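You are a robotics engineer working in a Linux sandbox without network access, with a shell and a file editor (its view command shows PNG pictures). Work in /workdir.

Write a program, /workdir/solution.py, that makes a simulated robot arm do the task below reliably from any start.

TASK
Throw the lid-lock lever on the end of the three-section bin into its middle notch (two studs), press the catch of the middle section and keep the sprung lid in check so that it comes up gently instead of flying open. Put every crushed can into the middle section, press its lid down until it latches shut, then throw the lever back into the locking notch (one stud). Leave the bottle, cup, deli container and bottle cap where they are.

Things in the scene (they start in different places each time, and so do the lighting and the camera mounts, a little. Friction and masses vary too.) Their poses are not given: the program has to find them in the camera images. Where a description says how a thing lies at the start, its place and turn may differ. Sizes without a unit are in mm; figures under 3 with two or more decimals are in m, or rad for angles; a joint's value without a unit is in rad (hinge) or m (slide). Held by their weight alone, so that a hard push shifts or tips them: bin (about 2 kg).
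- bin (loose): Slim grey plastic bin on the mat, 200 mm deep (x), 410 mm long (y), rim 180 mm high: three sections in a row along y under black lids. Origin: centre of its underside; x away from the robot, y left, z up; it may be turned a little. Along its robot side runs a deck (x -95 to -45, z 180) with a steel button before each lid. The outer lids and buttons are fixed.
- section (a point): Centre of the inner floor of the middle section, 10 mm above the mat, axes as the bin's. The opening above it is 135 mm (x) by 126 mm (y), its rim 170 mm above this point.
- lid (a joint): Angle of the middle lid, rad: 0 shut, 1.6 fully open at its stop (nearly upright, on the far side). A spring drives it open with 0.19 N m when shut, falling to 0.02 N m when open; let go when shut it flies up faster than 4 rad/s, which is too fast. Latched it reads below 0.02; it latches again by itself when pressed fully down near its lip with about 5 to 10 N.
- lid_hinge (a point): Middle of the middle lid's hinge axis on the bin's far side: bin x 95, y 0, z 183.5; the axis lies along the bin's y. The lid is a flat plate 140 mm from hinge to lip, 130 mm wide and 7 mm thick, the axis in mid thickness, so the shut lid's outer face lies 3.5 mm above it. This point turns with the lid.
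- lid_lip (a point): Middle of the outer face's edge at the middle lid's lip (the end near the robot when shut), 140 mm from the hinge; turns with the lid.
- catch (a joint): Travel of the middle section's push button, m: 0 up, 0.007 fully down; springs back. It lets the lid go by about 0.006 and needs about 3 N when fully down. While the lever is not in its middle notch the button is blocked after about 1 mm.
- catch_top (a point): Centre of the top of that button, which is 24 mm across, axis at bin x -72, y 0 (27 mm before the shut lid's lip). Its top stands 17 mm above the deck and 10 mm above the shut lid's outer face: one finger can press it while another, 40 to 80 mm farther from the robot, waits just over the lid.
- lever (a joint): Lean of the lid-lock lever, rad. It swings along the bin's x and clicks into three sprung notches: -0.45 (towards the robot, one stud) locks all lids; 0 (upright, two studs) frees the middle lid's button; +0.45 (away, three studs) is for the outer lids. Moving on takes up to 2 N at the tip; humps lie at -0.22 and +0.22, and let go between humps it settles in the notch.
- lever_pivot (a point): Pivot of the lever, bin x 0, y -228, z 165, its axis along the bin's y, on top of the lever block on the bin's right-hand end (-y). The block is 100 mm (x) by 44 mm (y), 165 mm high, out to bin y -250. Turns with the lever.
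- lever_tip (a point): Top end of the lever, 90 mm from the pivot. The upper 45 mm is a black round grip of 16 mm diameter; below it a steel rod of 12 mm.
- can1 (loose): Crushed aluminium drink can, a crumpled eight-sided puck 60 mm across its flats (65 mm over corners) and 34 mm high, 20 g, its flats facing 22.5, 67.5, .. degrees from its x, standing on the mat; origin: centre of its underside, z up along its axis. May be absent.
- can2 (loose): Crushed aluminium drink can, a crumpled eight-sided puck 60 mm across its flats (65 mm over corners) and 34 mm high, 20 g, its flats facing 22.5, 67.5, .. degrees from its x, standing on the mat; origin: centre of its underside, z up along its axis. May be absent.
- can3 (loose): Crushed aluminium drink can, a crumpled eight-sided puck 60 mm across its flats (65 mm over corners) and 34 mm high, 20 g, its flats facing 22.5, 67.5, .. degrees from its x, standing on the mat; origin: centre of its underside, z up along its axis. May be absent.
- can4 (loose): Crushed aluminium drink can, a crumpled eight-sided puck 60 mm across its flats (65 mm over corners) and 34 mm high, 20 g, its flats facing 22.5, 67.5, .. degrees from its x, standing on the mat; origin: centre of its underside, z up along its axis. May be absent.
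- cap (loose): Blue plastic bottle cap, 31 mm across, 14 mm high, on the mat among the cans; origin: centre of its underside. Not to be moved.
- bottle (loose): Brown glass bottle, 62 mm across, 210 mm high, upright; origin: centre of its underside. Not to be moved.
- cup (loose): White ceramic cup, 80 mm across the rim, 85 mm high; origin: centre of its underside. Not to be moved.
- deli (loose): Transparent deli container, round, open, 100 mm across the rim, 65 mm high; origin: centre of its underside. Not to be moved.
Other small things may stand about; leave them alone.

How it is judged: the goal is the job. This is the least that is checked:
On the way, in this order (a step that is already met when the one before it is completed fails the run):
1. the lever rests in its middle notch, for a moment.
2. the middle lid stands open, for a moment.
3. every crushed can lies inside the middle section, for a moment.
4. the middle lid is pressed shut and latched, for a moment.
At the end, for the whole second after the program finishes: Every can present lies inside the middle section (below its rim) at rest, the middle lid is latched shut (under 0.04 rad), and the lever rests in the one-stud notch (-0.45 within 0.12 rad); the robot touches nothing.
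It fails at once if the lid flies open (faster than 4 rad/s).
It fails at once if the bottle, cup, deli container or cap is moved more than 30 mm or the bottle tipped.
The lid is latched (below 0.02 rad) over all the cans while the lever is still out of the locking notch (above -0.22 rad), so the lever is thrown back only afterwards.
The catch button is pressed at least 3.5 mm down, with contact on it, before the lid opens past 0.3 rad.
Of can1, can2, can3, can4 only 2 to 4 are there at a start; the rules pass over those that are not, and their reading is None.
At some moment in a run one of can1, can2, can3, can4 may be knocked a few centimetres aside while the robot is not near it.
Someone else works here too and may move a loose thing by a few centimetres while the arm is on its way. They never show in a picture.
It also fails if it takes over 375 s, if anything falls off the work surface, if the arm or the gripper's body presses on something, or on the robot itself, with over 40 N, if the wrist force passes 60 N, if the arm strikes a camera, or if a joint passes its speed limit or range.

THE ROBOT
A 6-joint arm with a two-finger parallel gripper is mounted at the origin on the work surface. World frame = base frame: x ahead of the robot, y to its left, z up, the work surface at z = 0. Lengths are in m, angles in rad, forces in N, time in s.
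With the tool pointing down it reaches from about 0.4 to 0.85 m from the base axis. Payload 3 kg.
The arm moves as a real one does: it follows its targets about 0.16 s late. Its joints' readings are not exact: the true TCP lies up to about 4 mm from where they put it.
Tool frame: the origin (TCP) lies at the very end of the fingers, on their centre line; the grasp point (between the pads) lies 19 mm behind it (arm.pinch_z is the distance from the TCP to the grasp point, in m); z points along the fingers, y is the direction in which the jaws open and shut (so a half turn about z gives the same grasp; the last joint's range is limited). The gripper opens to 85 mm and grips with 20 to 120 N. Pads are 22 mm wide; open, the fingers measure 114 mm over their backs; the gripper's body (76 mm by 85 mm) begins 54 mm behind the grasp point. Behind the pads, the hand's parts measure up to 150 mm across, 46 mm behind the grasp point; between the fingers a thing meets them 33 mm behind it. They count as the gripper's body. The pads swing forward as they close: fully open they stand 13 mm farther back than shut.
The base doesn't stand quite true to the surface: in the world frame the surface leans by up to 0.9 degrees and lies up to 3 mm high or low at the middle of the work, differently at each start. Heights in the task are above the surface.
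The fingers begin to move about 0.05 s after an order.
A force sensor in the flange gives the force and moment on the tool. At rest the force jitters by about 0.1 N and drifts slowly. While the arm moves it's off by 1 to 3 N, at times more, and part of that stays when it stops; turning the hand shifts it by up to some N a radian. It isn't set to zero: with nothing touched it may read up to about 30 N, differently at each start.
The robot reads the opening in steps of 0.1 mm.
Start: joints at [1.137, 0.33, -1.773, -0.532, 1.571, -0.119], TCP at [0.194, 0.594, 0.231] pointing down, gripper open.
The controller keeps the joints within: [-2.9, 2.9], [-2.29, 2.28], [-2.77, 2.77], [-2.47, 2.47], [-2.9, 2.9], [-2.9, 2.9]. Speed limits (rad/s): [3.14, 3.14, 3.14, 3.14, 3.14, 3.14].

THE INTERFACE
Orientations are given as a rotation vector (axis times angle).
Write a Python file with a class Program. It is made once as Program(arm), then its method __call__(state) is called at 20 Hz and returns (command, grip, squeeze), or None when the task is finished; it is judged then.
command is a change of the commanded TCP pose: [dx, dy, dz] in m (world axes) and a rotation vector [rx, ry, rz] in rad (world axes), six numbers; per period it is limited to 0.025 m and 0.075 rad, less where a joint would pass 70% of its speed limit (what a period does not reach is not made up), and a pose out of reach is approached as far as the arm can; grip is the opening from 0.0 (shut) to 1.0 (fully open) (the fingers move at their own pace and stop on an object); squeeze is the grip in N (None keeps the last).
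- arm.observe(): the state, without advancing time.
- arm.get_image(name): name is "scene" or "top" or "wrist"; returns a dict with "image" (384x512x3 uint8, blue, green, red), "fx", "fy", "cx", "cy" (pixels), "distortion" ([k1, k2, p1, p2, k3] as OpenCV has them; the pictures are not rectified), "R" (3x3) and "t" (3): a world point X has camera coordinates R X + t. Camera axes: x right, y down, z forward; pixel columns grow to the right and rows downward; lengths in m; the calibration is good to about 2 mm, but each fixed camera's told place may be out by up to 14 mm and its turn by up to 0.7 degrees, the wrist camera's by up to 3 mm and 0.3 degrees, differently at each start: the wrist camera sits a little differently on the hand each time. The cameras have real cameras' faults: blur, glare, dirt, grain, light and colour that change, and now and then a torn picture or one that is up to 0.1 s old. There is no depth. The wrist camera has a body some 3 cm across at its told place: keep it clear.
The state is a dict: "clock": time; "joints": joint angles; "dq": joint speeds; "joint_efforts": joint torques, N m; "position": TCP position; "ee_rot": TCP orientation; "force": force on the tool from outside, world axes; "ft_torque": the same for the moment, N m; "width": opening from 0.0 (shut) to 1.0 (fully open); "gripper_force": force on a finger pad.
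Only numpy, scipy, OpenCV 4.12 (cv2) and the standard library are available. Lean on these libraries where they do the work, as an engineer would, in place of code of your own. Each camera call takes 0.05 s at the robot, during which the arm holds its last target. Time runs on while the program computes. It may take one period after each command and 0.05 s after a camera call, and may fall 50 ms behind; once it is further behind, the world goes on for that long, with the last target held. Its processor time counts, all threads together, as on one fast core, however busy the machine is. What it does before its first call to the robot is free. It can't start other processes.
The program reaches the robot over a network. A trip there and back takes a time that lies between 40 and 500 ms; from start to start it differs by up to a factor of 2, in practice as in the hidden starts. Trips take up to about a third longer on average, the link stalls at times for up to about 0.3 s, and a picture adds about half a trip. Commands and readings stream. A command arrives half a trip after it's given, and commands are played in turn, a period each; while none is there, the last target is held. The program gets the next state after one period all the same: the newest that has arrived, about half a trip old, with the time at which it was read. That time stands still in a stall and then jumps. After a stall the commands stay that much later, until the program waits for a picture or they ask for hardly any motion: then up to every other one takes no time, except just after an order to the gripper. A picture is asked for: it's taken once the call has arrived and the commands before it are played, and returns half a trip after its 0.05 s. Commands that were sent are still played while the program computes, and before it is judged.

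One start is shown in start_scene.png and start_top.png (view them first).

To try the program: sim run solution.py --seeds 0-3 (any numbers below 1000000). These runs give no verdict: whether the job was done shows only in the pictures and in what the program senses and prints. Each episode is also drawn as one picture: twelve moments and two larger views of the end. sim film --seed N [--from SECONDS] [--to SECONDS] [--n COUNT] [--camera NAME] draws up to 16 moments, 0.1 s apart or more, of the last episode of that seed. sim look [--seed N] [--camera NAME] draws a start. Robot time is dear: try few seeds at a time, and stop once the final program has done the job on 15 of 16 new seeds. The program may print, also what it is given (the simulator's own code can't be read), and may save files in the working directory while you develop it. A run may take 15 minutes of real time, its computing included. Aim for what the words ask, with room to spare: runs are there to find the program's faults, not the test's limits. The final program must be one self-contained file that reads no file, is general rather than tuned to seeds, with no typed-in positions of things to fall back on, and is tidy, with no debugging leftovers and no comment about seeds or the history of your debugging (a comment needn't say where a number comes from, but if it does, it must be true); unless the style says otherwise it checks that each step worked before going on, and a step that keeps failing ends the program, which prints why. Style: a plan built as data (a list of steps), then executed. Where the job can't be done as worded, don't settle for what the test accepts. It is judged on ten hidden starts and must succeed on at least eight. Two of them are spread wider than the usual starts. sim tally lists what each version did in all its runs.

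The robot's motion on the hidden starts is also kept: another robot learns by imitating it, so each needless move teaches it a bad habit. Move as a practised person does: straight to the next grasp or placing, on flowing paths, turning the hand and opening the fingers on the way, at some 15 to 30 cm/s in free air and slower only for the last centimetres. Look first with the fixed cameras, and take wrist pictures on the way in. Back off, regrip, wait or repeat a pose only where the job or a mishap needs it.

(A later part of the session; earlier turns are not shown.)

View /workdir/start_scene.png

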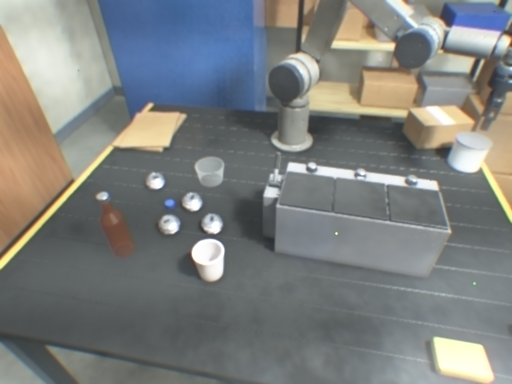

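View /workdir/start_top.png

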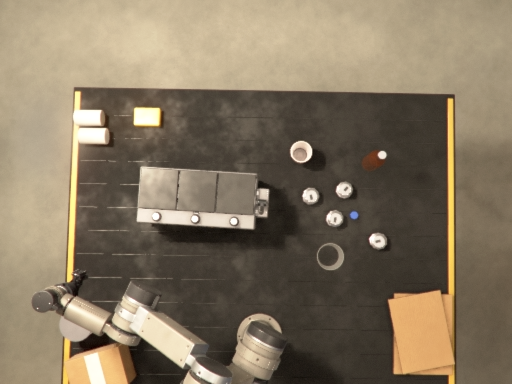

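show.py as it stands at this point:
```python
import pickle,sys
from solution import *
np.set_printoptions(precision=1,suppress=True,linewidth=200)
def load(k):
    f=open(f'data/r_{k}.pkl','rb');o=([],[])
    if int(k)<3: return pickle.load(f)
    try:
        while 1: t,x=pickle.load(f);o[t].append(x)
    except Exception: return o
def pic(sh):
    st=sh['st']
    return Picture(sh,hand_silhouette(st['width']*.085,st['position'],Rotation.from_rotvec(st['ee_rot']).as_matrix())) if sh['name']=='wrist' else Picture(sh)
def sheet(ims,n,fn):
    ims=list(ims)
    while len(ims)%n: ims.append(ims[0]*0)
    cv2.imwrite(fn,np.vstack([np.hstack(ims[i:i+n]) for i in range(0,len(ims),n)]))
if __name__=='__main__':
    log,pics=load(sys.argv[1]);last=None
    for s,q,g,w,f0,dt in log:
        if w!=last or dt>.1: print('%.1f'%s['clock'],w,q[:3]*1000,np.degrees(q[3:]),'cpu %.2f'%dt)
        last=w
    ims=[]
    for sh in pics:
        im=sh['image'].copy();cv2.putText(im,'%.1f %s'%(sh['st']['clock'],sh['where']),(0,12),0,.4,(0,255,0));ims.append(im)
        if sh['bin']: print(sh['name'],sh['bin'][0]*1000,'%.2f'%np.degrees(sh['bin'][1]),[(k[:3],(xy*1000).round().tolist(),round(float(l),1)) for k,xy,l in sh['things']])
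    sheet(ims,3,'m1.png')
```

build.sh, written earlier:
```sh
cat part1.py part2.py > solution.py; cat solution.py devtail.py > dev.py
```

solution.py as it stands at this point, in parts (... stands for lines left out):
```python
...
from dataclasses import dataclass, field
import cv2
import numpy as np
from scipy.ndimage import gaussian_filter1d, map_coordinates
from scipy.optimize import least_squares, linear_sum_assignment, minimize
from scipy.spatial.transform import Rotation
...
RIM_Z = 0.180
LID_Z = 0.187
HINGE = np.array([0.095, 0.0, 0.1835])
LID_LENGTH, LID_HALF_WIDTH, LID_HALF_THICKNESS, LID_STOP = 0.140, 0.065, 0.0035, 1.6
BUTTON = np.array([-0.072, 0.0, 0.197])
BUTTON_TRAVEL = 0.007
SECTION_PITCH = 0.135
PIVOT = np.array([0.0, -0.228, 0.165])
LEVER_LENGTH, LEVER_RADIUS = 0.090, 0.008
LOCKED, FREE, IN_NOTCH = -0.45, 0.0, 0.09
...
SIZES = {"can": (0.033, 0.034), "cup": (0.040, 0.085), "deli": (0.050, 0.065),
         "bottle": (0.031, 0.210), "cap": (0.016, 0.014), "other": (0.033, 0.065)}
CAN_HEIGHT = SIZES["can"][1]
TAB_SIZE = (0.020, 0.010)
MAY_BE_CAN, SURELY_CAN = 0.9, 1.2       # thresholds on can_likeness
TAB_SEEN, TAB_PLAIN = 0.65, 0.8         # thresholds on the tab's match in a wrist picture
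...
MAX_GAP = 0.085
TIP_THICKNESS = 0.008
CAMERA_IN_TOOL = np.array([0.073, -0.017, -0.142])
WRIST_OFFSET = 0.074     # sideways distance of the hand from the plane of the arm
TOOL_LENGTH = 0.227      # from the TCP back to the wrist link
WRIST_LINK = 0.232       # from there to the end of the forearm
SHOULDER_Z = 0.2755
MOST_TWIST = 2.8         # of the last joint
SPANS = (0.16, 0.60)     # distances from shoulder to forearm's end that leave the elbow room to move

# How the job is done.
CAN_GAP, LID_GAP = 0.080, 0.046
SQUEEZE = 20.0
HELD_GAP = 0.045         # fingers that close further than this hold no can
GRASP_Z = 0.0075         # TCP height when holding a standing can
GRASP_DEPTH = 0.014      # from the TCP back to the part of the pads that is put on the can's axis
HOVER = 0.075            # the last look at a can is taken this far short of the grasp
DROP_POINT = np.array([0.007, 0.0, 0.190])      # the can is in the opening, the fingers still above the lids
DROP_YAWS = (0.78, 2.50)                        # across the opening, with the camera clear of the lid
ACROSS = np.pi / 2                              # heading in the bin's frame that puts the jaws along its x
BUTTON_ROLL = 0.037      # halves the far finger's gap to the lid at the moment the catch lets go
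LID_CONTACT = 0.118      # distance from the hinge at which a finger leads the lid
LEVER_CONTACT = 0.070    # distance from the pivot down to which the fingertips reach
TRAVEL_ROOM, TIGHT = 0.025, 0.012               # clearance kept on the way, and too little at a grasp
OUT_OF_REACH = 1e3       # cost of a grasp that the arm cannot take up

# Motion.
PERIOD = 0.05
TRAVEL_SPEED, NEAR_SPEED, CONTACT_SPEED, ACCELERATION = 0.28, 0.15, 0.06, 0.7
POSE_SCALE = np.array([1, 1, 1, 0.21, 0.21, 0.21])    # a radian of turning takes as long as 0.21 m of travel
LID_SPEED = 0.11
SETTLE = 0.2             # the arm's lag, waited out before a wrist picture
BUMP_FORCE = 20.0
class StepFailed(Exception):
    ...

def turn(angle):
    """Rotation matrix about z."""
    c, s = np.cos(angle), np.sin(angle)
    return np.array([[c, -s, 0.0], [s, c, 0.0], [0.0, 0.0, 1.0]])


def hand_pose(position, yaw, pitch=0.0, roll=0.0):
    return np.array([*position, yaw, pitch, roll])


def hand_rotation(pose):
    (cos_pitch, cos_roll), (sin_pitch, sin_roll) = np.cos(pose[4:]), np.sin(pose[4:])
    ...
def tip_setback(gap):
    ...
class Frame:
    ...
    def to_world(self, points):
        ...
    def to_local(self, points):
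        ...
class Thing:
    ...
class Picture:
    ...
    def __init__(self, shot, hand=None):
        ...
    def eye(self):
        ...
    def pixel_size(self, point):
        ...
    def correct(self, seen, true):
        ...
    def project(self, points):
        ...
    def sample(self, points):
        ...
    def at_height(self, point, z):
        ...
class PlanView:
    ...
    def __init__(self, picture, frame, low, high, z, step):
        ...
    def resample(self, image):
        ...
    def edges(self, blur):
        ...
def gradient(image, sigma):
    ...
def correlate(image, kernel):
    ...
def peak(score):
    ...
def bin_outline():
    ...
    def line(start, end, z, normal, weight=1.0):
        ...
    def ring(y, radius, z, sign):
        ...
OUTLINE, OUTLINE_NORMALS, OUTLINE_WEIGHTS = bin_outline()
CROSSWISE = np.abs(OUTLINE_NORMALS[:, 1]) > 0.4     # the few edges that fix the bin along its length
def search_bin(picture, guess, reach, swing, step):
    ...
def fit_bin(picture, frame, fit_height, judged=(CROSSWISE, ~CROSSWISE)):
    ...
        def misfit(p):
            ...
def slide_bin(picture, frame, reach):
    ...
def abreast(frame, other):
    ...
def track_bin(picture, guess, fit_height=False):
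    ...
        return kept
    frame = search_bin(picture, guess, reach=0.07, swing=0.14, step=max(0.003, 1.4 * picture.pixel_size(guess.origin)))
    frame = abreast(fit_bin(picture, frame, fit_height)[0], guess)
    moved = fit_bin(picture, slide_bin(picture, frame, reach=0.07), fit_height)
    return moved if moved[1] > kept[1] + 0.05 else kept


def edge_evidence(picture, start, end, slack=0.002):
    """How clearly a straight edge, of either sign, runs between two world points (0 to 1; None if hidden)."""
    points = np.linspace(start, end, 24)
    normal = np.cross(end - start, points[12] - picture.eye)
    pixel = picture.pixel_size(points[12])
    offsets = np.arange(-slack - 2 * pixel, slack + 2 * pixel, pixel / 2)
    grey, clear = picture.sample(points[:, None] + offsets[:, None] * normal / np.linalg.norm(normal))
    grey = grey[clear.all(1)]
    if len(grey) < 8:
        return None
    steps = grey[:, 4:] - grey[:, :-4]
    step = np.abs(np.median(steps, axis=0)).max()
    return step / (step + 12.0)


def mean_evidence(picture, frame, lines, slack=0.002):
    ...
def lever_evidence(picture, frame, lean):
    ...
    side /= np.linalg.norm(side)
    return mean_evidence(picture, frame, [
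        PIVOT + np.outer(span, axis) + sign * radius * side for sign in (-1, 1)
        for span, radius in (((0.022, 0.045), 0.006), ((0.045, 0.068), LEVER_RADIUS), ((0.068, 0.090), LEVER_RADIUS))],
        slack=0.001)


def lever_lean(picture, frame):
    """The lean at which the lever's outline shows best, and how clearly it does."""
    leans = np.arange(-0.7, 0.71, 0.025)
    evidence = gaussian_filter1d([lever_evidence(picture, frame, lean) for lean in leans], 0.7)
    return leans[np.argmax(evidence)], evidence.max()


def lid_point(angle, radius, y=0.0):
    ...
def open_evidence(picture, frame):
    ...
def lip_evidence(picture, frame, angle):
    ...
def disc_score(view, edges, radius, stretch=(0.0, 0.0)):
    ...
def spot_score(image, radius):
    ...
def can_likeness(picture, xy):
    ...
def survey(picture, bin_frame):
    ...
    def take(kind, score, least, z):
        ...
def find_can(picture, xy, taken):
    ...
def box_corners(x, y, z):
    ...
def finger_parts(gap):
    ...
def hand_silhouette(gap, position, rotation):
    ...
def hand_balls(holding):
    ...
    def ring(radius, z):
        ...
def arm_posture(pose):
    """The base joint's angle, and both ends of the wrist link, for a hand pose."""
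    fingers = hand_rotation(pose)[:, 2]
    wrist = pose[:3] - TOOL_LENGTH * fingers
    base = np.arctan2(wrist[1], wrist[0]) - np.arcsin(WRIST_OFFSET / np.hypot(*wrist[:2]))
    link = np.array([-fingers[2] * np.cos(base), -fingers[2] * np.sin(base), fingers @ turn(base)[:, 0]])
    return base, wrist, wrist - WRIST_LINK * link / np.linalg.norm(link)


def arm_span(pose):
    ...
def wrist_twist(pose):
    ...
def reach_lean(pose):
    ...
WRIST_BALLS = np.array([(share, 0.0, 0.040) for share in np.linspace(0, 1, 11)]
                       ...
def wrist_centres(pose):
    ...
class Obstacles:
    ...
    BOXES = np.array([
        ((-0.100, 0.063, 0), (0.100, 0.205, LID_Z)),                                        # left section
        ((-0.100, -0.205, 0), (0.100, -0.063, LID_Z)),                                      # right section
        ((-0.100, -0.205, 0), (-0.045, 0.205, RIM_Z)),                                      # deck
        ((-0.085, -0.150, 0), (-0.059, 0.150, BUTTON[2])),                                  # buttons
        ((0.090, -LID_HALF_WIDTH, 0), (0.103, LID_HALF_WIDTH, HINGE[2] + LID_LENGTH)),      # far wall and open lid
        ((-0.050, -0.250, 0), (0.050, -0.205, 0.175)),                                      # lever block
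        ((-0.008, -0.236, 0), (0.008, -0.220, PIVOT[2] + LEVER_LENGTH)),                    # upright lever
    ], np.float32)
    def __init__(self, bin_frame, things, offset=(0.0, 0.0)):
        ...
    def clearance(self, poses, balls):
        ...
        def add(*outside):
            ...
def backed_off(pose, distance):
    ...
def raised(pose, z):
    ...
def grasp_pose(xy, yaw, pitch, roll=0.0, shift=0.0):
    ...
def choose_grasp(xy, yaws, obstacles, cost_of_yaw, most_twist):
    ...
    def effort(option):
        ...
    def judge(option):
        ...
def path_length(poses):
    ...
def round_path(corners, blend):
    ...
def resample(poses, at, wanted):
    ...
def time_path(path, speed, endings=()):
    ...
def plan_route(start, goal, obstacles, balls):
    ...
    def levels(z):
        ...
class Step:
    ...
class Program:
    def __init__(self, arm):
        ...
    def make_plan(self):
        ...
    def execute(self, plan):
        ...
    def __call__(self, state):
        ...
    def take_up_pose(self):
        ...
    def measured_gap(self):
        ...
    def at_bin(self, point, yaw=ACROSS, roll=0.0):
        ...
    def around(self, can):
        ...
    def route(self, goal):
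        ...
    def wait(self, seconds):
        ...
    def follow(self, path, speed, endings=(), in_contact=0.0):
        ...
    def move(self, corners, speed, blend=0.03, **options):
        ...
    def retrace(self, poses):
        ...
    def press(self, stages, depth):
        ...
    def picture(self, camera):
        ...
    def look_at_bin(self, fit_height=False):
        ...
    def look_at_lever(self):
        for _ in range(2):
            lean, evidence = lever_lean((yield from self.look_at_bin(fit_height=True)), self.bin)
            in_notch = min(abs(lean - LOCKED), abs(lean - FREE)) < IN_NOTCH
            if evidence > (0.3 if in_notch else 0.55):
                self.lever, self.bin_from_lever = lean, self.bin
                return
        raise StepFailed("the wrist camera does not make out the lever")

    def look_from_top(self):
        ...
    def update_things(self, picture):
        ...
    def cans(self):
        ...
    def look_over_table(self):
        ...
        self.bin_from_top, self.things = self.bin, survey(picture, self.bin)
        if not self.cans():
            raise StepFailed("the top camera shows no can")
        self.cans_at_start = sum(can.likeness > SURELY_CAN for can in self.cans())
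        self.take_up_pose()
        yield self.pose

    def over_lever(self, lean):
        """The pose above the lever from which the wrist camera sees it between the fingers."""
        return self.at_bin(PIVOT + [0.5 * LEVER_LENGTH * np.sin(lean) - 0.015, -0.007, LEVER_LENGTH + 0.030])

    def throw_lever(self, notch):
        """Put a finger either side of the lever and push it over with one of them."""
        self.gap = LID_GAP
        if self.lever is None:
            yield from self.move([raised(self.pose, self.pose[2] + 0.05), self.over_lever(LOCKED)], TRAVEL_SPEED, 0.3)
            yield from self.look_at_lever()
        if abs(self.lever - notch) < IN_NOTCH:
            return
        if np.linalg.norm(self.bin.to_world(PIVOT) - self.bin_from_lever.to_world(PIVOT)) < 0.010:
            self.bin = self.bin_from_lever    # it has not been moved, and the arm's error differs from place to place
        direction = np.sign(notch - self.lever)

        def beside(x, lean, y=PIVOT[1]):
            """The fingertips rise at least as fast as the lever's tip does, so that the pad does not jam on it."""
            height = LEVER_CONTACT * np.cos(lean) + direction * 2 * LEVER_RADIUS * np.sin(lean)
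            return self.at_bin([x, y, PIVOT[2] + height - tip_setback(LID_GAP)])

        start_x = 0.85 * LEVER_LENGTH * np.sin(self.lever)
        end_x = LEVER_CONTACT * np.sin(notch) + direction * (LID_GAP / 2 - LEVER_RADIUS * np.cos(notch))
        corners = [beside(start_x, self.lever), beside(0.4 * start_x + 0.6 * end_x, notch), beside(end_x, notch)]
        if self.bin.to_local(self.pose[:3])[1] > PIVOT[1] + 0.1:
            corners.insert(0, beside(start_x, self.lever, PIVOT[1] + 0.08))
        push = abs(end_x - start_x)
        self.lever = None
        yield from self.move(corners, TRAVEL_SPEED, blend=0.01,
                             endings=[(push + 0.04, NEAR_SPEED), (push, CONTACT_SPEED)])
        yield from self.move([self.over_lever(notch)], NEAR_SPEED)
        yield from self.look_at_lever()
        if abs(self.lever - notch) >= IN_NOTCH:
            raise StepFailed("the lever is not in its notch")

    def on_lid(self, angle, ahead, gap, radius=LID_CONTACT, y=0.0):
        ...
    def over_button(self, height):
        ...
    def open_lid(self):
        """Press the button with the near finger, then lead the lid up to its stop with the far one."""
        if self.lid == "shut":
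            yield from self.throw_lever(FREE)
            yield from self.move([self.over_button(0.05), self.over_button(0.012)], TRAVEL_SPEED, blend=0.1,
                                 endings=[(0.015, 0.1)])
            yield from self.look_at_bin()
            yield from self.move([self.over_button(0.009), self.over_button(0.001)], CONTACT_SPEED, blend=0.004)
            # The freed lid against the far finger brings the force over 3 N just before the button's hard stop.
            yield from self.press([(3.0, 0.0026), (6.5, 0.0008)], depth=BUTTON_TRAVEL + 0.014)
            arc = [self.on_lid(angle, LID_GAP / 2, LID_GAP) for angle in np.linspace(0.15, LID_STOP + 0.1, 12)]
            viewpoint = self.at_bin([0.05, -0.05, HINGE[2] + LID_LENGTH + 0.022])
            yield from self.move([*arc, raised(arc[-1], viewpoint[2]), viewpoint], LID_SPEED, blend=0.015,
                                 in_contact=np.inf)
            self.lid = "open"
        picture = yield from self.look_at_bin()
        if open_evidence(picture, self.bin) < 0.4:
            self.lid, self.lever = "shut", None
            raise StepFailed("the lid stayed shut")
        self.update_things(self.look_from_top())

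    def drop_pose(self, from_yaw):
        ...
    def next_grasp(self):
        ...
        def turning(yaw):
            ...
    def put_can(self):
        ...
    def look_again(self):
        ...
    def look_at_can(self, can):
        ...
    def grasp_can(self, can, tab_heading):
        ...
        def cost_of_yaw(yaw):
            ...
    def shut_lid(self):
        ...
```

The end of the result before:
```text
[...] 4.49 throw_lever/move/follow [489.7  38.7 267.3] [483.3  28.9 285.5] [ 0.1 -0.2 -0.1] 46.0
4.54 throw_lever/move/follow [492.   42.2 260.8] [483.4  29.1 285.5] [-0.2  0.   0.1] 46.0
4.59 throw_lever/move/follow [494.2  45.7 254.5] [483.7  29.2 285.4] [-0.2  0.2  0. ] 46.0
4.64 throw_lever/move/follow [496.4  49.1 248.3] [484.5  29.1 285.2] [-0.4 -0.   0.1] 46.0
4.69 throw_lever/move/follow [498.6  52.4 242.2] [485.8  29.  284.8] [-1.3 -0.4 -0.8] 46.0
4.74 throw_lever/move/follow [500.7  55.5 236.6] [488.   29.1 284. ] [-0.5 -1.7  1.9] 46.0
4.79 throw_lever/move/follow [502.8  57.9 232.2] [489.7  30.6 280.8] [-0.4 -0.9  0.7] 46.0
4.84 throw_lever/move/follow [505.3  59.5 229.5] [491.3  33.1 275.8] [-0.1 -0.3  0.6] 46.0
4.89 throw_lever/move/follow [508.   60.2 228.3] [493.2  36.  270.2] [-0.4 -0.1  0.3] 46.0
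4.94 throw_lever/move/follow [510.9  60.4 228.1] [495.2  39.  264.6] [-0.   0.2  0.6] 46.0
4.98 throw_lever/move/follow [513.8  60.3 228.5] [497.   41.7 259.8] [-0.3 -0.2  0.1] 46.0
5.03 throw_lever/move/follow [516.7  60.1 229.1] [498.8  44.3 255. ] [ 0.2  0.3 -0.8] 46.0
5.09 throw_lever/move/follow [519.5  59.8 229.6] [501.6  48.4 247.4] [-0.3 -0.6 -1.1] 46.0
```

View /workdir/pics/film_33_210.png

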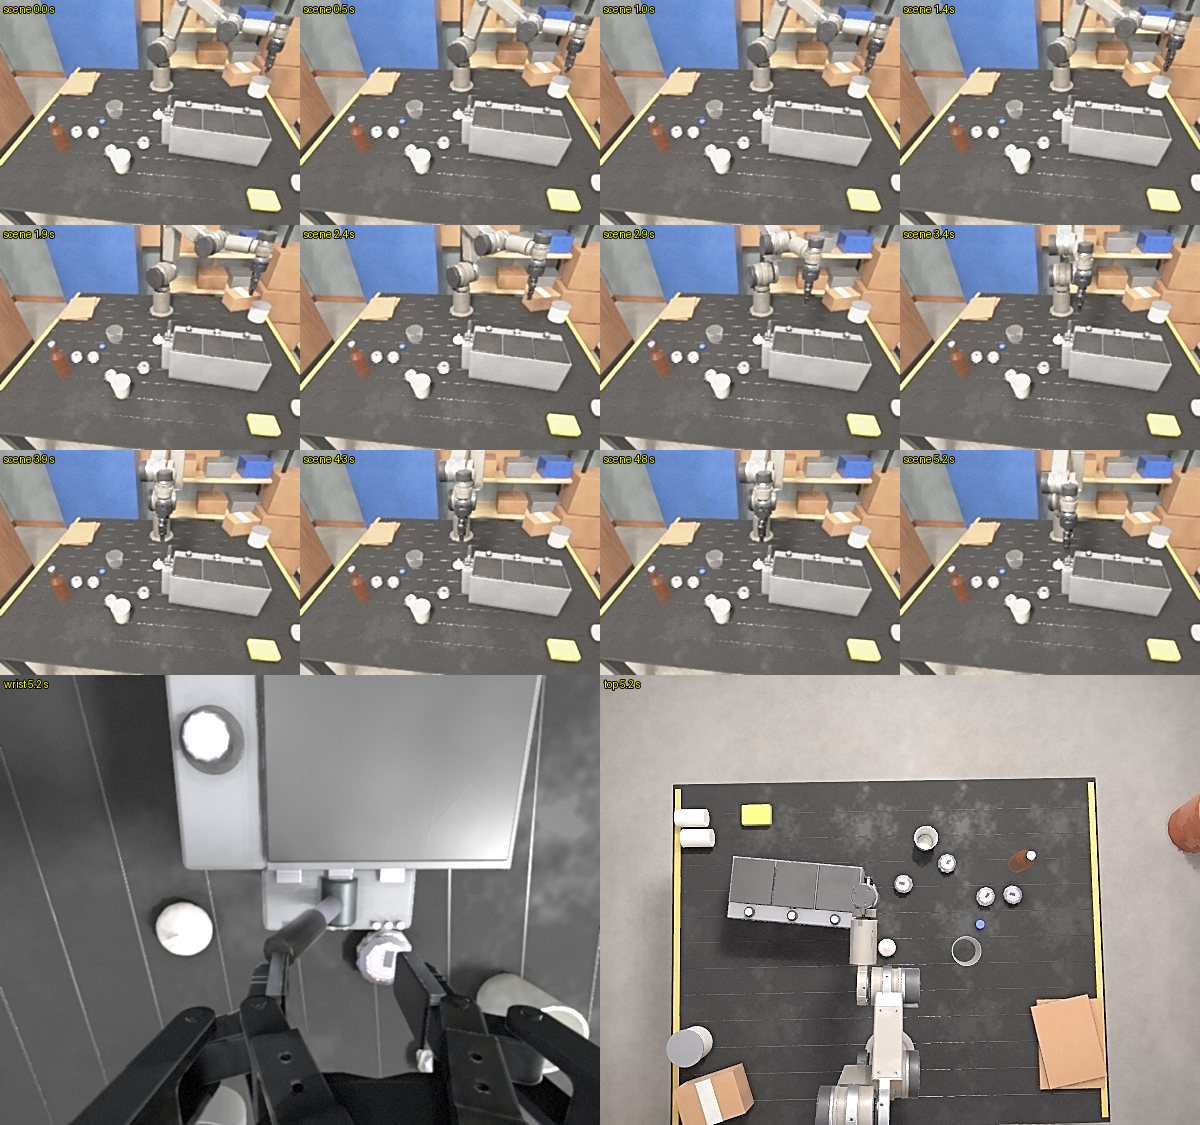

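```bash
cd /workdir && cat > t15.py <<'E'
from show import *
import solution as S
np.set_printoptions(precision=2,linewidth=250)
ims=[]
for k,i in [(22,0),(20,1),(20,0),(13,1),(12,1),(11,0)]:
    log,pics=load(k);sh=[p for p in pics if p['where'][1:2]==['look_at_lever']][i];p=pic(sh)
    f,q=track_bin(p,Frame(*sh['bin']),True);leans=np.arange(-.7,.71,.05)
    print(k,i,np.array([lever_evidence(p,f,a) for a in leans]))
    im=sh['image'].copy();im[p.clear==0]//=2;a=lever_lean(p,f)[0]
    u,v=p.project(f.to_world(PIVOT)).astype(int);im=cv2.resize(im[v-50:v+110,u-90:u+90],None,fx=3,fy=3,interpolation=cv2.INTER_CUBIC)
    for lean,c in((a,(0,0,255)),):
        ax=np.array([np.sin(lean),0,np.cos(lean)]);sd=np.cross(ax,f.to_local(p.eye)-PIVOT);sd/=np.linalg.norm(sd)
        for s in(-1,1):
            for r in np.arange(.022,.091,.0075):
                P=(p.project(f.to_world(PIVOT+r*ax+s*sd*(.006 if r<.045 else .008)))-[u-90,v-50])*3+1;cv2.circle(im,tuple(P.astype(int)),2,c,-1)
    ims.append(im)
sheet(ims,3,'m2.png')
log,pics=load(22);sh=pics[0];p=pic(sh);f=Frame(*pics[1]['bin']);im=cv2.resize(sh['image'],None,fx=4,fy=4,interpolation=cv2.INTER_CUBIC)
for P in p.project(f.to_world(OUTLINE)): cv2.circle(im,tuple((P*4+1.5).astype(int)),1,(0,0,255),-1)
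cv2.imwrite('m3.png',im[500:1000,350:1100]);print(fit_bin(p,f,False)[1],fit_bin(p,slide_bin(p,f,.07),False))
E
python3 t15.py
```

View /workdir/m2.png

View /workdir/m3.png

```text
22 0 [0.28 0.28 0.32 0.4  0.45 0.53 0.51 0.37 0.36 0.49 0.61 0.62 0.43 0.41 0.38 0.32 0.24 0.21 0.19 0.2  0.22 0.23 0.23 0.22 0.21 0.12 0.16 0.16 0.16]
20 1 [0.27 0.23 0.26 0.25 0.32 0.32 0.44 0.53 0.5  0.47 0.5  0.42 0.49 0.69 0.63 0.44 0.32 0.31 0.38 0.43 0.39 0.35 0.3  0.31 0.29 0.31 0.31 0.31 0.29]
20 0 [0.36 0.37 0.38 0.47 0.62 0.7  0.51 0.46 0.43 0.56 0.52 0.53 0.48 0.44 0.41 0.42 0.42 0.33 0.31 0.28 0.24 0.31 0.29 0.31 0.27 0.26 0.3  0.29 0.35]
13 1 [0.19 0.19 0.22 0.22 0.22 0.23 0.23 0.33 0.37 0.38 0.49 0.52 0.54 0.68 0.79 0.55 0.45 0.37 0.35 0.36 0.26 0.28 0.31 0.38 0.4  0.42 0.4  0.39 0.4 ]
12 1 [0.18 0.19 0.23 0.22 0.24 0.19 0.18 0.24 0.27 0.35 0.42 0.5  0.39 0.39 0.82 0.56 0.31 0.46 0.52 0.56 0.45 0.3  0.29 0.26 0.27 0.26 0.19 0.17 0.17]
11 0 [0.3  0.29 0.44 0.57 0.83 0.82 0.57 0.43 0.37 0.45 0.49 0.48 0.35 0.42 0.39 0.3  0.29 0.29 0.28 0.27 0.29 0.25 0.26 0.23 0.16 0.14 0.14 0.11 0.14]
0.8636363636363636 (Frame(origin=array([ 0.54,  0.26, -0.  ]), yaw=np.float64(-0.10370279777684098)), np.float64(0.8712121212121212))
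```

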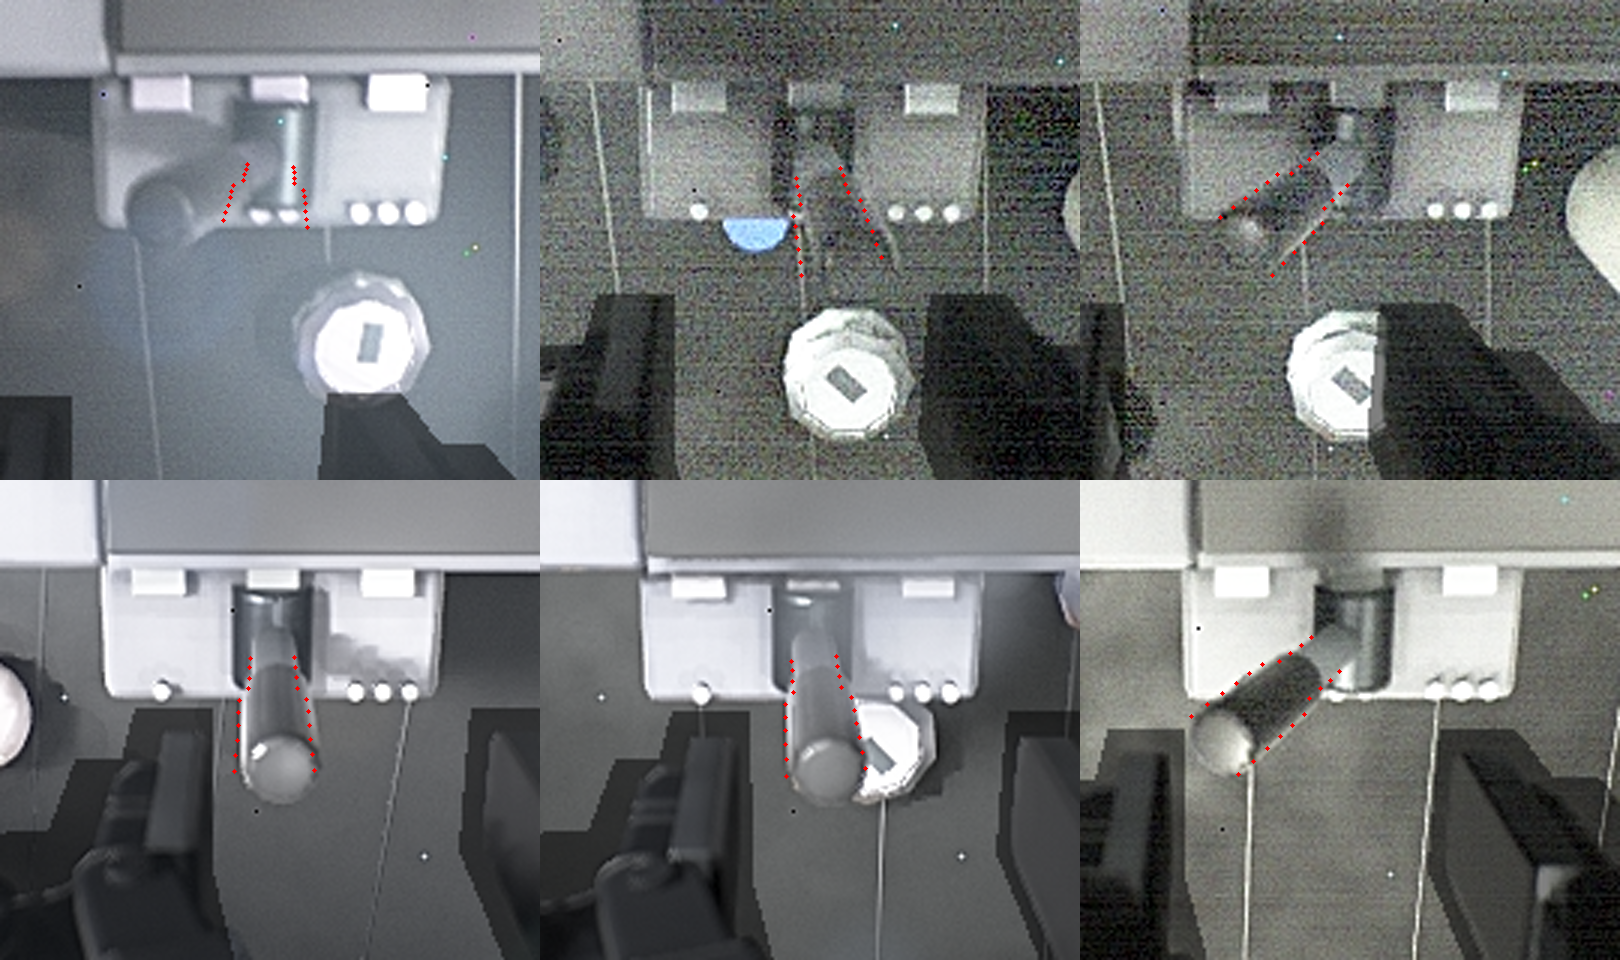

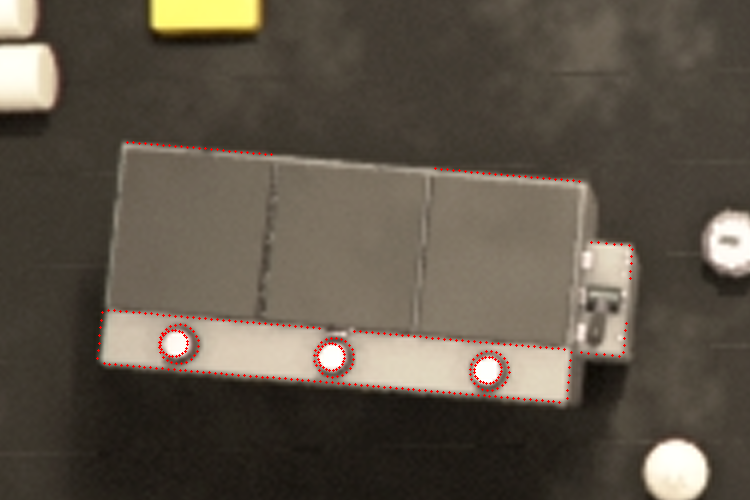

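```bash
cd /workdir && cat > t16.py <<'E'
from show import *
import os
np.set_printoptions(precision=2,linewidth=250)
V=[]
for k in range(3,len([f for f in os.listdir('data') if f.startswith('r_')])):
    log,pics=load(k);L=[p for p in pics if 'look_at_lever' in p['where'] and p['bin']]
    for i,sh in enumerate(L):
        p=pic(sh);f,q=track_bin(p,Frame(*sh['bin']),True)
        if q<.6: continue
        t=sh['st']['clock'];truth=-.45 if i==0 or t>30 else 0.
        if k==17 and i==2: truth=-.3
        V.append((k,i,truth,p,f))
pickle.dump(V,open('data/lev.pk','wb'));print(len(V))
E
python3 t16.py; cat > t17.py <<'E'
from show import *
V=pickle.load(open('data/lev.pk','rb'));leans=np.arange(-.7,.71,.025)
def parts(p,f,lean):
    ax=np.array([np.sin(lean),0,np.cos(lean)]);eye=f.to_local(p.eye)-PIVOT;sd=np.cross(ax,eye);sd/=np.linalg.norm(sd);back=np.cross(ax,sd)
    if back@eye>0: back=-back
    def ring(r,th): return PIVOT+r*ax+.008*(np.cos(th)[:,None]*sd+np.sin(th)[:,None]*back)
    out=[]
    def ev(P,N):
        P=f.to_world(P);N=N@turn(f.yaw).T;px=p.pixel_size(P[0]);o=np.arange(-.001-2*px,.001+2*px,px/2)
        g,c=p.sample(P[:,None]+o[:,None]*N[:,None]);g=g[c.all(1)]
        if len(g)<8: return (np.nan,np.nan)
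        s=np.median(g[:,4:]-g[:,:-4],axis=0);return s.max(),-s.min()
    for s in(-1,1):
        for sp,r in(((.022,.045),.006),((.045,.068),.008),((.068,.09),.008),((.045,.09),.008)):
            out.append(ev(PIVOT+np.outer(np.linspace(*sp,24),ax)+s*r*sd,np.tile(s*sd,(24,1))))
    for a,b in((0,np.pi/2),(np.pi/2,np.pi),(np.pi,2*np.pi)):
        P=ring(.09,np.linspace(a,b,24));out.append(ev(P,(P-PIVOT-.09*ax)/.008))
    return out
D=np.array([[parts(p,f,a) for a in leans] for k,i,t,p,f in V]);pickle.dump((D,[v[:3] for v in V],leans),open('data/levD.pk','wb'))
E
python3 t17.py; cat > t18.py <<'E'
from show import *
import warnings;warnings.simplefilter('ignore')
D,V,leans=pickle.load(open('data/levD.pk','rb'))
def test(name,E):
    E=gaussian_filter1d(np.nan_to_num(E),.7,axis=1);m=[]
    for e,(k,i,t) in zip(E,V):
        a=e[abs(leans-t)<.06].max();b=e[abs(leans-t)>.14].max();m.append((round(float(a-b),2),round(float(a),2),k,i))
    m.sort();print(name,'med %.2f'%np.median([x[0] for x in m]),m[:8])
for c in(12,6):
  U=np.maximum(D.max(-1),0);U=U/(U+c);S=np.maximum(D[...,0],0);S=S/(S+c);nm=lambda X,I:np.nanmean(X[...,I],-1)
  print(c)
  test('old',nm(U,[0,1,2,4,5,6]))
  test('old+tip',nm(U,[0,1,2,4,5,6,8,9]))
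  test('old+tip3',nm(U,[0,1,2,4,5,6,8,9,10]))
  test('grip+tip',nm(U,[1,2,5,6,8,9]))
  test('grip+tip3',nm(U,[1,2,5,6,8,9,10]))
  test('geo',np.sqrt(nm(U,[1,2,8])*nm(U,[5,6,9])))
  test('geoall',np.exp(nm(np.log(U+.02),[1,2,5,6,8,9,10])))
  test('long+tip',nm(U,[3,7,8,9,10]))
  test('signed',nm(S,[1,2,5,6,8,9]))
  test('mix',(nm(S,[1,2,5,6])+2*nm(U,[1,2,5,6,8,9,10]))/3)
E
python3 t18.py
```

```text
58
12
old med 0.22 [(-0.38, 0.37, 4, 1), (-0.09, 0.53, 22, 0), (0.07, 0.67, 18, 1), (0.08, 0.38, 10, 1), (0.09, 0.38, 10, 2), (0.13, 0.67, 15, 1), (0.13, 0.68, 17, 3), (0.14, 0.73, 7, 2)]
old+tip med 0.21 [(-0.45, 0.29, 4, 1), (0.03, 0.52, 22, 0), (0.07, 0.63, 12, 0), (0.09, 0.6, 18, 1), (0.1, 0.4, 10, 1), (0.1, 0.6, 16, 1), (0.11, 0.4, 10, 2), (0.11, 0.59, 15, 1)]
old+tip3 med 0.20 [(-0.47, 0.27, 4, 1), (0.03, 0.5, 22, 0), (0.07, 0.57, 16, 1), (0.09, 0.4, 10, 1), (0.09, 0.57, 15, 1), (0.09, 0.62, 12, 0), (0.1, 0.69, 7, 2), (0.11, 0.4, 10, 2)]
grip+tip med 0.20 [(-0.55, 0.21, 4, 1), (0.01, 0.58, 4, 3), (0.02, 0.67, 7, 2), (0.06, 0.64, 12, 0), (0.08, 0.39, 10, 1), (0.09, 0.4, 10, 2), (0.09, 0.57, 16, 1), (0.1, 0.54, 18, 1)]
grip+tip3 med 0.22 [(-0.57, 0.19, 4, 1), (0.01, 0.58, 4, 3), (0.03, 0.67, 7, 2), (0.06, 0.54, 16, 1), (0.08, 0.55, 15, 1), (0.08, 0.63, 12, 0), (0.09, 0.39, 10, 1), (0.1, 0.39, 10, 2)]
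geo med 0.24 [(-0.59, 0.16, 4, 1), (0.02, 0.58, 4, 3), (0.03, 0.67, 7, 2), (0.06, 0.64, 12, 0), (0.09, 0.57, 16, 1), (0.1, 0.39, 10, 1), (0.11, 0.4, 10, 2), (0.11, 0.53, 18, 1)]
geoall med 0.24 [(-0.63, 0.15, 4, 1), (0.01, 0.59, 4, 3), (0.03, 0.68, 7, 2), (0.09, 0.62, 12, 0), (0.1, 0.53, 16, 1), (0.1, 0.55, 15, 1), (0.12, 0.55, 21, 1), (0.12, 0.56, 7, 0)]
long+tip med 0.21 [(-0.61, 0.13, 4, 1), (-0.09, 0.41, 10, 4), (-0.02, 0.63, 9, 2), (-0.02, 0.63, 13, 2), (0.01, 0.58, 12, 0), (0.01, 0.66, 7, 2), (0.02, 0.55, 4, 3), (0.04, 0.49, 16, 1)]
signed med 0.21 [(-0.55, 0.11, 4, 1), (-0.09, 0.31, 16, 1), (-0.09, 0.48, 7, 2), (-0.06, 0.35, 15, 1), (-0.05, 0.35, 21, 1), (-0.04, 0.34, 18, 1), (-0.03, 0.27, 4, 3), (-0.02, 0.29, 4, 2)]
mix med 0.24 [(-0.55, 0.16, 4, 1), (0.03, 0.5, 4, 3), (0.04, 0.65, 7, 2), (0.05, 0.51, 16, 1), (0.05, 0.54, 15, 1), (0.07, 0.53, 22, 0), (0.08, 0.54, 21, 1), (0.09, 0.53, 18, 1)]
6
old med 0.20 [(-0.36, 0.5, 4, 1), (-0.08, 0.67, 22, 0), (0.06, 0.79, 18, 1), (0.11, 0.55, 10, 1), (0.11, 0.81, 17, 3), (0.11, 0.85, 15, 0), (0.12, 0.55, 10, 2), (0.12, 0.79, 15, 1)]
old+tip med 0.19 [(-0.45, 0.4, 4, 1), (0.05, 0.65, 22, 0), (0.07, 0.76, 12, 0), (0.09, 0.73, 16, 1), (0.1, 0.72, 18, 1), (0.1, 0.73, 20, 2), (0.1, 0.75, 17, 0), (0.1, 0.75, 17, 3)]
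old+tip3 med 0.18 [(-0.48, 0.37, 4, 1), (0.04, 0.64, 22, 0), (0.08, 0.71, 16, 1), (0.08, 0.75, 12, 0), (0.1, 0.74, 17, 3), (0.1, 0.82, 7, 2), (0.11, 0.71, 15, 1), (0.11, 0.73, 18, 1)]
grip+tip med 0.18 [(-0.56, 0.31, 4, 1), (0.01, 0.72, 4, 3), (0.02, 0.79, 7, 2), (0.05, 0.76, 12, 0), (0.09, 0.71, 16, 1), (0.1, 0.55, 10, 1), (0.11, 0.55, 10, 2), (0.11, 0.72, 15, 1)]
grip+tip3 med 0.21 [(-0.58, 0.28, 4, 1), (0.01, 0.73, 4, 3), (0.02, 0.8, 7, 2), (0.07, 0.76, 12, 0), (0.08, 0.68, 16, 1), (0.08, 0.7, 15, 1), (0.1, 0.7, 21, 1), (0.11, 0.75, 14, 1)]
geo med 0.23 [(-0.6, 0.26, 4, 1), (0.01, 0.73, 4, 3), (0.02, 0.8, 7, 2), (0.05, 0.76, 12, 0), (0.09, 0.71, 16, 1), (0.11, 0.72, 15, 1), (0.12, 0.73, 21, 1), (0.12, 0.76, 14, 1)]
geoall med 0.23 [(-0.64, 0.24, 4, 1), (0.01, 0.74, 4, 3), (0.03, 0.81, 7, 2), (0.08, 0.76, 12, 0), (0.1, 0.68, 16, 1), (0.11, 0.7, 7, 0), (0.11, 0.7, 15, 1), (0.11, 0.71, 21, 1)]
long+tip med 0.20 [(-0.64, 0.21, 4, 1), (-0.1, 0.55, 10, 4), (-0.04, 0.74, 13, 2), (-0.03, 0.74, 9, 2), (0.01, 0.71, 12, 0), (0.01, 0.79, 7, 2), (0.02, 0.71, 4, 3), (0.04, 0.64, 16, 1)]
signed med 0.19 [(-0.61, 0.19, 4, 1), (-0.12, 0.59, 7, 2), (-0.1, 0.42, 16, 1), (-0.09, 0.36, 4, 3), (-0.07, 0.45, 15, 1), (-0.07, 0.45, 21, 1), (-0.06, 0.44, 18, 1), (-0.05, 0.41, 4, 2)]
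mix med 0.23 [(-0.58, 0.24, 4, 1), (0.01, 0.63, 4, 3), (0.04, 0.78, 7, 2), (0.05, 0.64, 16, 1), (0.07, 0.68, 15, 1), (0.08, 0.67, 22, 0), (0.08, 0.68, 21, 1), (0.1, 0.66, 18, 1)]
```

```bash
cd /workdir && cat >> t18.py <<'E'
print()
for c in (12,8):
  U=np.maximum(D.max(-1),0);U=U/(U+c)
  test('geo8',np.exp(nm(np.log(U+.02),[0,1,2,4,5,6,8,9])))
  test('geo9',np.exp(nm(np.log(U+.02),[0,1,2,4,5,6,8,9,10])))
E
python3 t18.py | tail -4; python3 - <<'E'
from show import *
for k in range(8,22):
    log,_=load(k);i=max(j for j in range(1,len(log)) if log[j-1][2]==0 and log[j][2]>0 and 'throw' in log[j][3]) if any('throw' in l[3] for l in log[400:]) else None
    if i is None: continue
    T=np.array([l[0]['clock'] for l in log[i:]]);W=np.array([l[0]['width']*85 for l in log[i:]]);Y=np.array([l[0]['position'][1] for l in log[i:]])
    t0=T[np.argmax(W>3)];t1=T[np.argmax(W>40)];t2=T[np.argmax(Y<Y[-1]+.025)]
    print(k,'speed %.0f mm/s; reaches lever %.2f s after fingers start'%(37/(t1-t0),t2-t0))
E
```

```text
geo8 med 0.24 [(-0.53, 0.22, 4, 1), (0.08, 0.49, 22, 0), (0.09, 0.62, 12, 0), (0.12, 0.59, 20, 2), (0.12, 0.61, 17, 0), (0.12, 0.61, 17, 3), (0.13, 0.39, 10, 1), (0.13, 0.59, 7, 1)]
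geo9 med 0.23 [(-0.56, 0.2, 4, 1), (0.07, 0.47, 22, 0), (0.1, 0.62, 12, 0), (0.12, 0.59, 20, 2), (0.12, 0.61, 17, 3), (0.13, 0.4, 10, 1), (0.13, 0.61, 20, 0), (0.14, 0.56, 16, 1)]
geo8 med 0.23 [(-0.54, 0.29, 4, 1), (0.08, 0.71, 12, 0), (0.09, 0.58, 22, 0), (0.11, 0.7, 17, 0), (0.11, 0.7, 17, 3), (0.12, 0.67, 7, 1), (0.12, 0.68, 20, 2), (0.13, 0.7, 20, 0)]
geo9 med 0.22 [(-0.57, 0.26, 4, 1), (0.08, 0.56, 22, 0), (0.1, 0.7, 12, 0), (0.11, 0.69, 17, 3), (0.12, 0.68, 20, 2), (0.12, 0.7, 20, 0), (0.13, 0.65, 7, 1), (0.13, 0.7, 17, 0)]
8 speed 148 mm/s; reaches lever 1.05 s after fingers start
9 speed 123 mm/s; reaches lever 1.16 s after fingers start
10 speed 171 mm/s; reaches lever 1.09 s after fingers start
11 speed 148 mm/s; reaches lever 1.14 s after fingers start
12 speed 139 mm/s; reaches lever 1.10 s after fingers start
13 speed 185 mm/s; reaches lever 1.15 s after fingers start
14 speed 143 mm/s; reaches lever 1.13 s after fingers start
16 speed 127 mm/s; reaches lever 1.15 s after fingers start
17 speed 148 mm/s; reaches lever 1.10 s after fingers start
18 speed 143 mm/s; reaches lever 1.21 s after fingers start
19 speed 143 mm/s; reaches lever 1.16 s after fingers start
20 speed 139 mm/s; reaches lever 1.23 s after fingers start
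21 speed 123 mm/s; reaches lever 1.19 s after fingers start
```

```bash
cd /workdir && cat > e.py <<'E'
def rep(f,a,b):
    s=open(f).read(); assert s.count(a)==1,(a,s.count(a)); open(f,'w').write(s.replace(a,b))
s=open('part1.py').read();i=s.index('def edge_evidence');j=s.index('def lever_lean')
open('part1.py','w').write(s[:i]+'''def edge_evidence(picture, points, normals, slack):
    """How clearly an edge, of either sign, runs through a row of world points (0 to 1; None if hidden)."""
    pixel = picture.pixel_size(points[0])
    offsets = np.arange(-slack - 2 * pixel, slack + 2 * pixel, pixel / 2)
    grey, clear = picture.sample(points[:, None] + offsets[:, None] * normals[..., None, :])
    grey = grey[clear.all(1)]
    if len(grey) < 8:
        return None
    steps = grey[:, 4:] - grey[:, :-4]
    step = np.abs(np.median(steps, axis=0)).max()
    return step / (step + 12.0)


def mean_evidence(picture, frame, lines, slack):
    """The mean evidence for those straight edges, each given by its ends in the frame, that are in view."""
    values = []
    for start, end in frame.to_world(lines):
        normal = unit(np.cross(end - start, start - picture.eye))
        values.append(edge_evidence(picture, np.linspace(start, end, 24), normal, slack))
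    values = [value for value in values if value is not None]
    return np.mean(values) if values else 0.0


def lever_evidence(picture, frame, lean):
    """How clearly the lever's outline shows at this lean; the geometric mean asks for all its parts to show."""
    pivot, axis = frame.to_world(PIVOT), turn(frame.yaw) @ [np.sin(lean), 0, np.cos(lean)]
    across = unit(np.cross(axis, picture.eye - pivot))
    away = np.cross(axis, across)
    quarter = np.linspace(0, np.pi / 2, 24)[:, None]
    values = []
    for side in (-across, across):
        for span, radius in (((0.022, 0.045), 0.006), ((0.045, 0.068), LEVER_RADIUS), ((0.068, 0.090), LEVER_RADIUS)):
            flank = pivot + np.linspace(*span, 24)[:, None] * axis + radius * side
            values.append(edge_evidence(picture, flank, side, slack=0.001))
        outward = np.cos(quarter) * side + np.sin(quarter) * away
        tip = pivot + LEVER_LENGTH * axis + LEVER_RADIUS * outward
        values.append(edge_evidence(picture, tip, outward, slack=0.001))
    values = [value + 0.02 for value in values if value is not None]
    return gmean(values) if values else 0.0


'''+s[j:])
rep('part1.py',"gmean(values)","np.exp(np.mean(np.log(values)))")
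rep('part1.py','''def hand_pose(''','''def unit(vector):
    return vector / np.linalg.norm(vector)


def hand_pose(''')
rep('part1.py',"WRIST_LINK * link / np.linalg.norm(link)","WRIST_LINK * unit(link)")
rep('part1.py',"CAN_GAP, LID_GAP = 0.080, 0.046","CAN_GAP, LEVER_GAP, LID_GAP = 0.080, 0.080, 0.046")
rep('part1.py','''TRAVEL_ROOM, TIGHT''','''STRADDLE = 0.020         # the open fingers span an outer and the middle notch from this far off the pivot
TRAVEL_ROOM, TIGHT''')
rep('part2.py','''            in_notch = min(abs(lean - LOCKED), abs(lean - FREE)) < IN_NOTCH
            if evidence > (0.3 if in_notch else 0.55):
''','''            if evidence > 0.3:
''')
rep('part2.py','''    def over_lever(self, lean):
        """The pose above the lever from which the wrist camera sees it between the fingers."""
        return self.at_bin(PIVOT + [0.5 * LEVER_LENGTH * np.sin(lean) - 0.015, -0.007, LEVER_LENGTH + 0.030])
''','''    def over_lever(self):
        """The pose above the lever from which the wrist camera sees it between the open fingers."""
        return self.at_bin(PIVOT + [-STRADDLE, 0.008, LEVER_LENGTH + 0.025])
''')
rep('part2.py',"self.over_lever(LOCKED)]","self.over_lever()]")
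rep('part2.py',"self.over_lever(notch)","self.over_lever()")
rep('part2.py','''with one of them."""
        self.gap = LID_GAP''','''with one of them."""
        self.gap = LEVER_GAP''')
rep('part2.py',"PIVOT[2] + height - tip_setback(LID_GAP)]","PIVOT[2] + height - tip_setback(LEVER_GAP)]")
rep('part2.py',"start_x = 0.85 * LEVER_LENGTH * np.sin(self.lever)","start_x = STRADDLE if self.lever > IN_NOTCH else -STRADDLE")
rep('part2.py',"direction * (LID_GAP / 2 - LEVER_RADIUS","direction * (LEVER_GAP / 2 - LEVER_RADIUS")
rep('part2.py','''            yield from self.throw_lever(FREE)
''','''            yield from self.throw_lever(FREE)
            self.gap = LID_GAP
''')
E
python3 e.py && sh build.sh && awk 'length>120{print FNR": "length}' solution.py; python3 - <<'E'
from show import *
import time
V=pickle.load(open('data/lev.pk','rb'));t=time.time()
R=[(k,i,tr,*lever_lean(p,f)) for k,i,tr,p,f in V];print((time.time()-t)/len(V))
print([(k,i,tr,round(float(a),2),round(float(e),2)) for k,i,tr,a,e in R if abs(a-tr)>.04 or e<.5])
E
sim run dev.py --seeds 210,206; python3 checks.py 23 24 | grep -v "top q"
```

```text
0.13528250825816188
[(4, 1, 0.0, -0.25, 0.76), (7, 0, -0.45, -0.4, 0.62), (10, 1, 0.0, 0.0, 0.39), (10, 2, 0.0, 0.0, 0.4), (10, 3, 0.0, 0.0, 0.5), (10, 4, -0.45, -0.45, 0.47), (17, 1, 0.0, -0.05, 0.62), (20, 1, 0.0, -0.05, 0.61), (22, 0, -0.45, -0.42, 0.49)]
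seed 210: ran (66.88 s, 1.73 s of it while the program computed)
  peaks (forces smoothed over 0.04 s; joint_speed as a share of its limit): {'wrist_N': 17.65, 'joint_speed': 0.35}; upsets: ['can1 was moved 23 mm at 18.7 s', 'can2 knocked at 40.9 s']
  printed:
    log 24
    4 cans are in, the lid is latched and the lever is in its locking notch.
seed 206: ran (63.27 s, 1.44 s of it while the program computed)
  peaks (forces smoothed over 0.04 s; joint_speed as a share of its limit): {'wrist_N': 18.13, 'joint_speed': 0.5}; upsets: ['can1 was moved 22 mm at 26.9 s', 'can3 knocked at 53.9 s']
  printed:
    log 23
    4 cans are in, the lid is latched and the lever is in its locking notch.
seed 206 drawn, picture: /workdir/pics/film_36_206.png
seed 210 drawn, picture: /workdir/pics/film_36_210.png
2 run
run 23 T 61.5
  4.5 look_at_lever q 0.94 0.94 d [ 5.9  1.2 -2.2] 0.44 z -2.2 lever -0.45 ev 0.64
  7.6 look_at_lever q 0.96 0.96 d [-0.1 -0.1  0. ] 0.08 z -2.2 lever -0.02 ev 0.55
  9.7 open_lid q 0.92 0.92 d [3.9 1.3 0. ] -0.10 z -2.2 open 0.48 null 0.41
  16.2 open_lid q 0.88 0.88 d [ 0.  -2.3 -0. ] -0.17 z -2.2 open 0.69 null 0.33
  19.4 can can top like 2.86 (array([-2.,  7.]), 'tab 0.92 like 1.62')
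  27.6 can can top like 3.58 (array([-14.,  19.]), 'tab 0.95 like 2.24')
  36.4 can can top like 2.52 (array([-2. , -0.5]), 'tab 0.93 like 1.51')
  45.5 can can top like 2.94 (array([-5. , -6.5]), 'tab 0.00 like 2.97')
  58.3 shut_lid q 0.81 0.81 d [ 1.2  0.7 -0. ] 0.40 z -2.2 lip 0.74 0.33
  61.8 look_at_lever q 0.94 0.94 d [-0.1  0.2 -0.1] 0.07 z -2.2 lever -0.47 ev 0.59
   open_lid/press n 50 Fmax 13.0 travel 9.4;   shut_lid/press n 31 Fmax 18.8 travel 13.5;   throw_lever n 183 Fmax 9.0 travel -46.8;   put_can n 624 Fmax 25.7 travel 155.8;
   widths ['59.3', '59.4', '61.0', '61.1', '0.0']
run 24 T 65.1
  4.1 look_at_lever q 0.26 0.91 d [-0.5 27.7 -1.6] 0.50 z -1.6 lever -0.42 ev 0.43
  7.3 look_at_lever q 1.00 1.00 d [ 0.1  0.2 -0.5] 0.14 z -2.1 lever 0.00 ev 0.64
  9.4 open_lid q 0.91 0.91 d [4.  1.3 0. ] 0.02 z -2.1 open 0.43 null 0.35
  16.1 open_lid q 0.94 0.94 d [-0.1 -2.1 -0. ] -0.25 z -2.1 open 0.60 null 0.24
  19.4 can can top like 2.30 (array([-6.5, -0.5]), 'tab 0.87 like 3.31')
  28.2 can can top like 3.72 (array([-8. , -3.5]), 'tab 0.97 like 3.78')
  38.0 can can top like 3.66 (array([-8., -2.]), 'tab 0.95 like 3.06')
  48.6 can can top like 2.10 (array([-11. ,  -0.5]), 'tab 0.96 like 2.75')
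  62.0 shut_lid q 0.92 0.92 d [ 1.   0.2 -0. ] 0.15 z -2.1 lip 0.63 0.13
  65.4 look_at_lever q 0.94 0.94 d [ 0.2 -0.   0. ] -0.10 z -2.0 lever -0.42 ev 0.59
   open_lid/press n 53 Fmax 15.4 travel 10.2;   shut_lid/press n 33 Fmax 18.3 travel 14.0;   throw_lever n 177 Fmax 5.9 travel -46.9;   put_can n 686 Fmax 28.4 travel 155.8;
   widths ['59.4', '59.4', '59.3', '59.5', '0.0']
```

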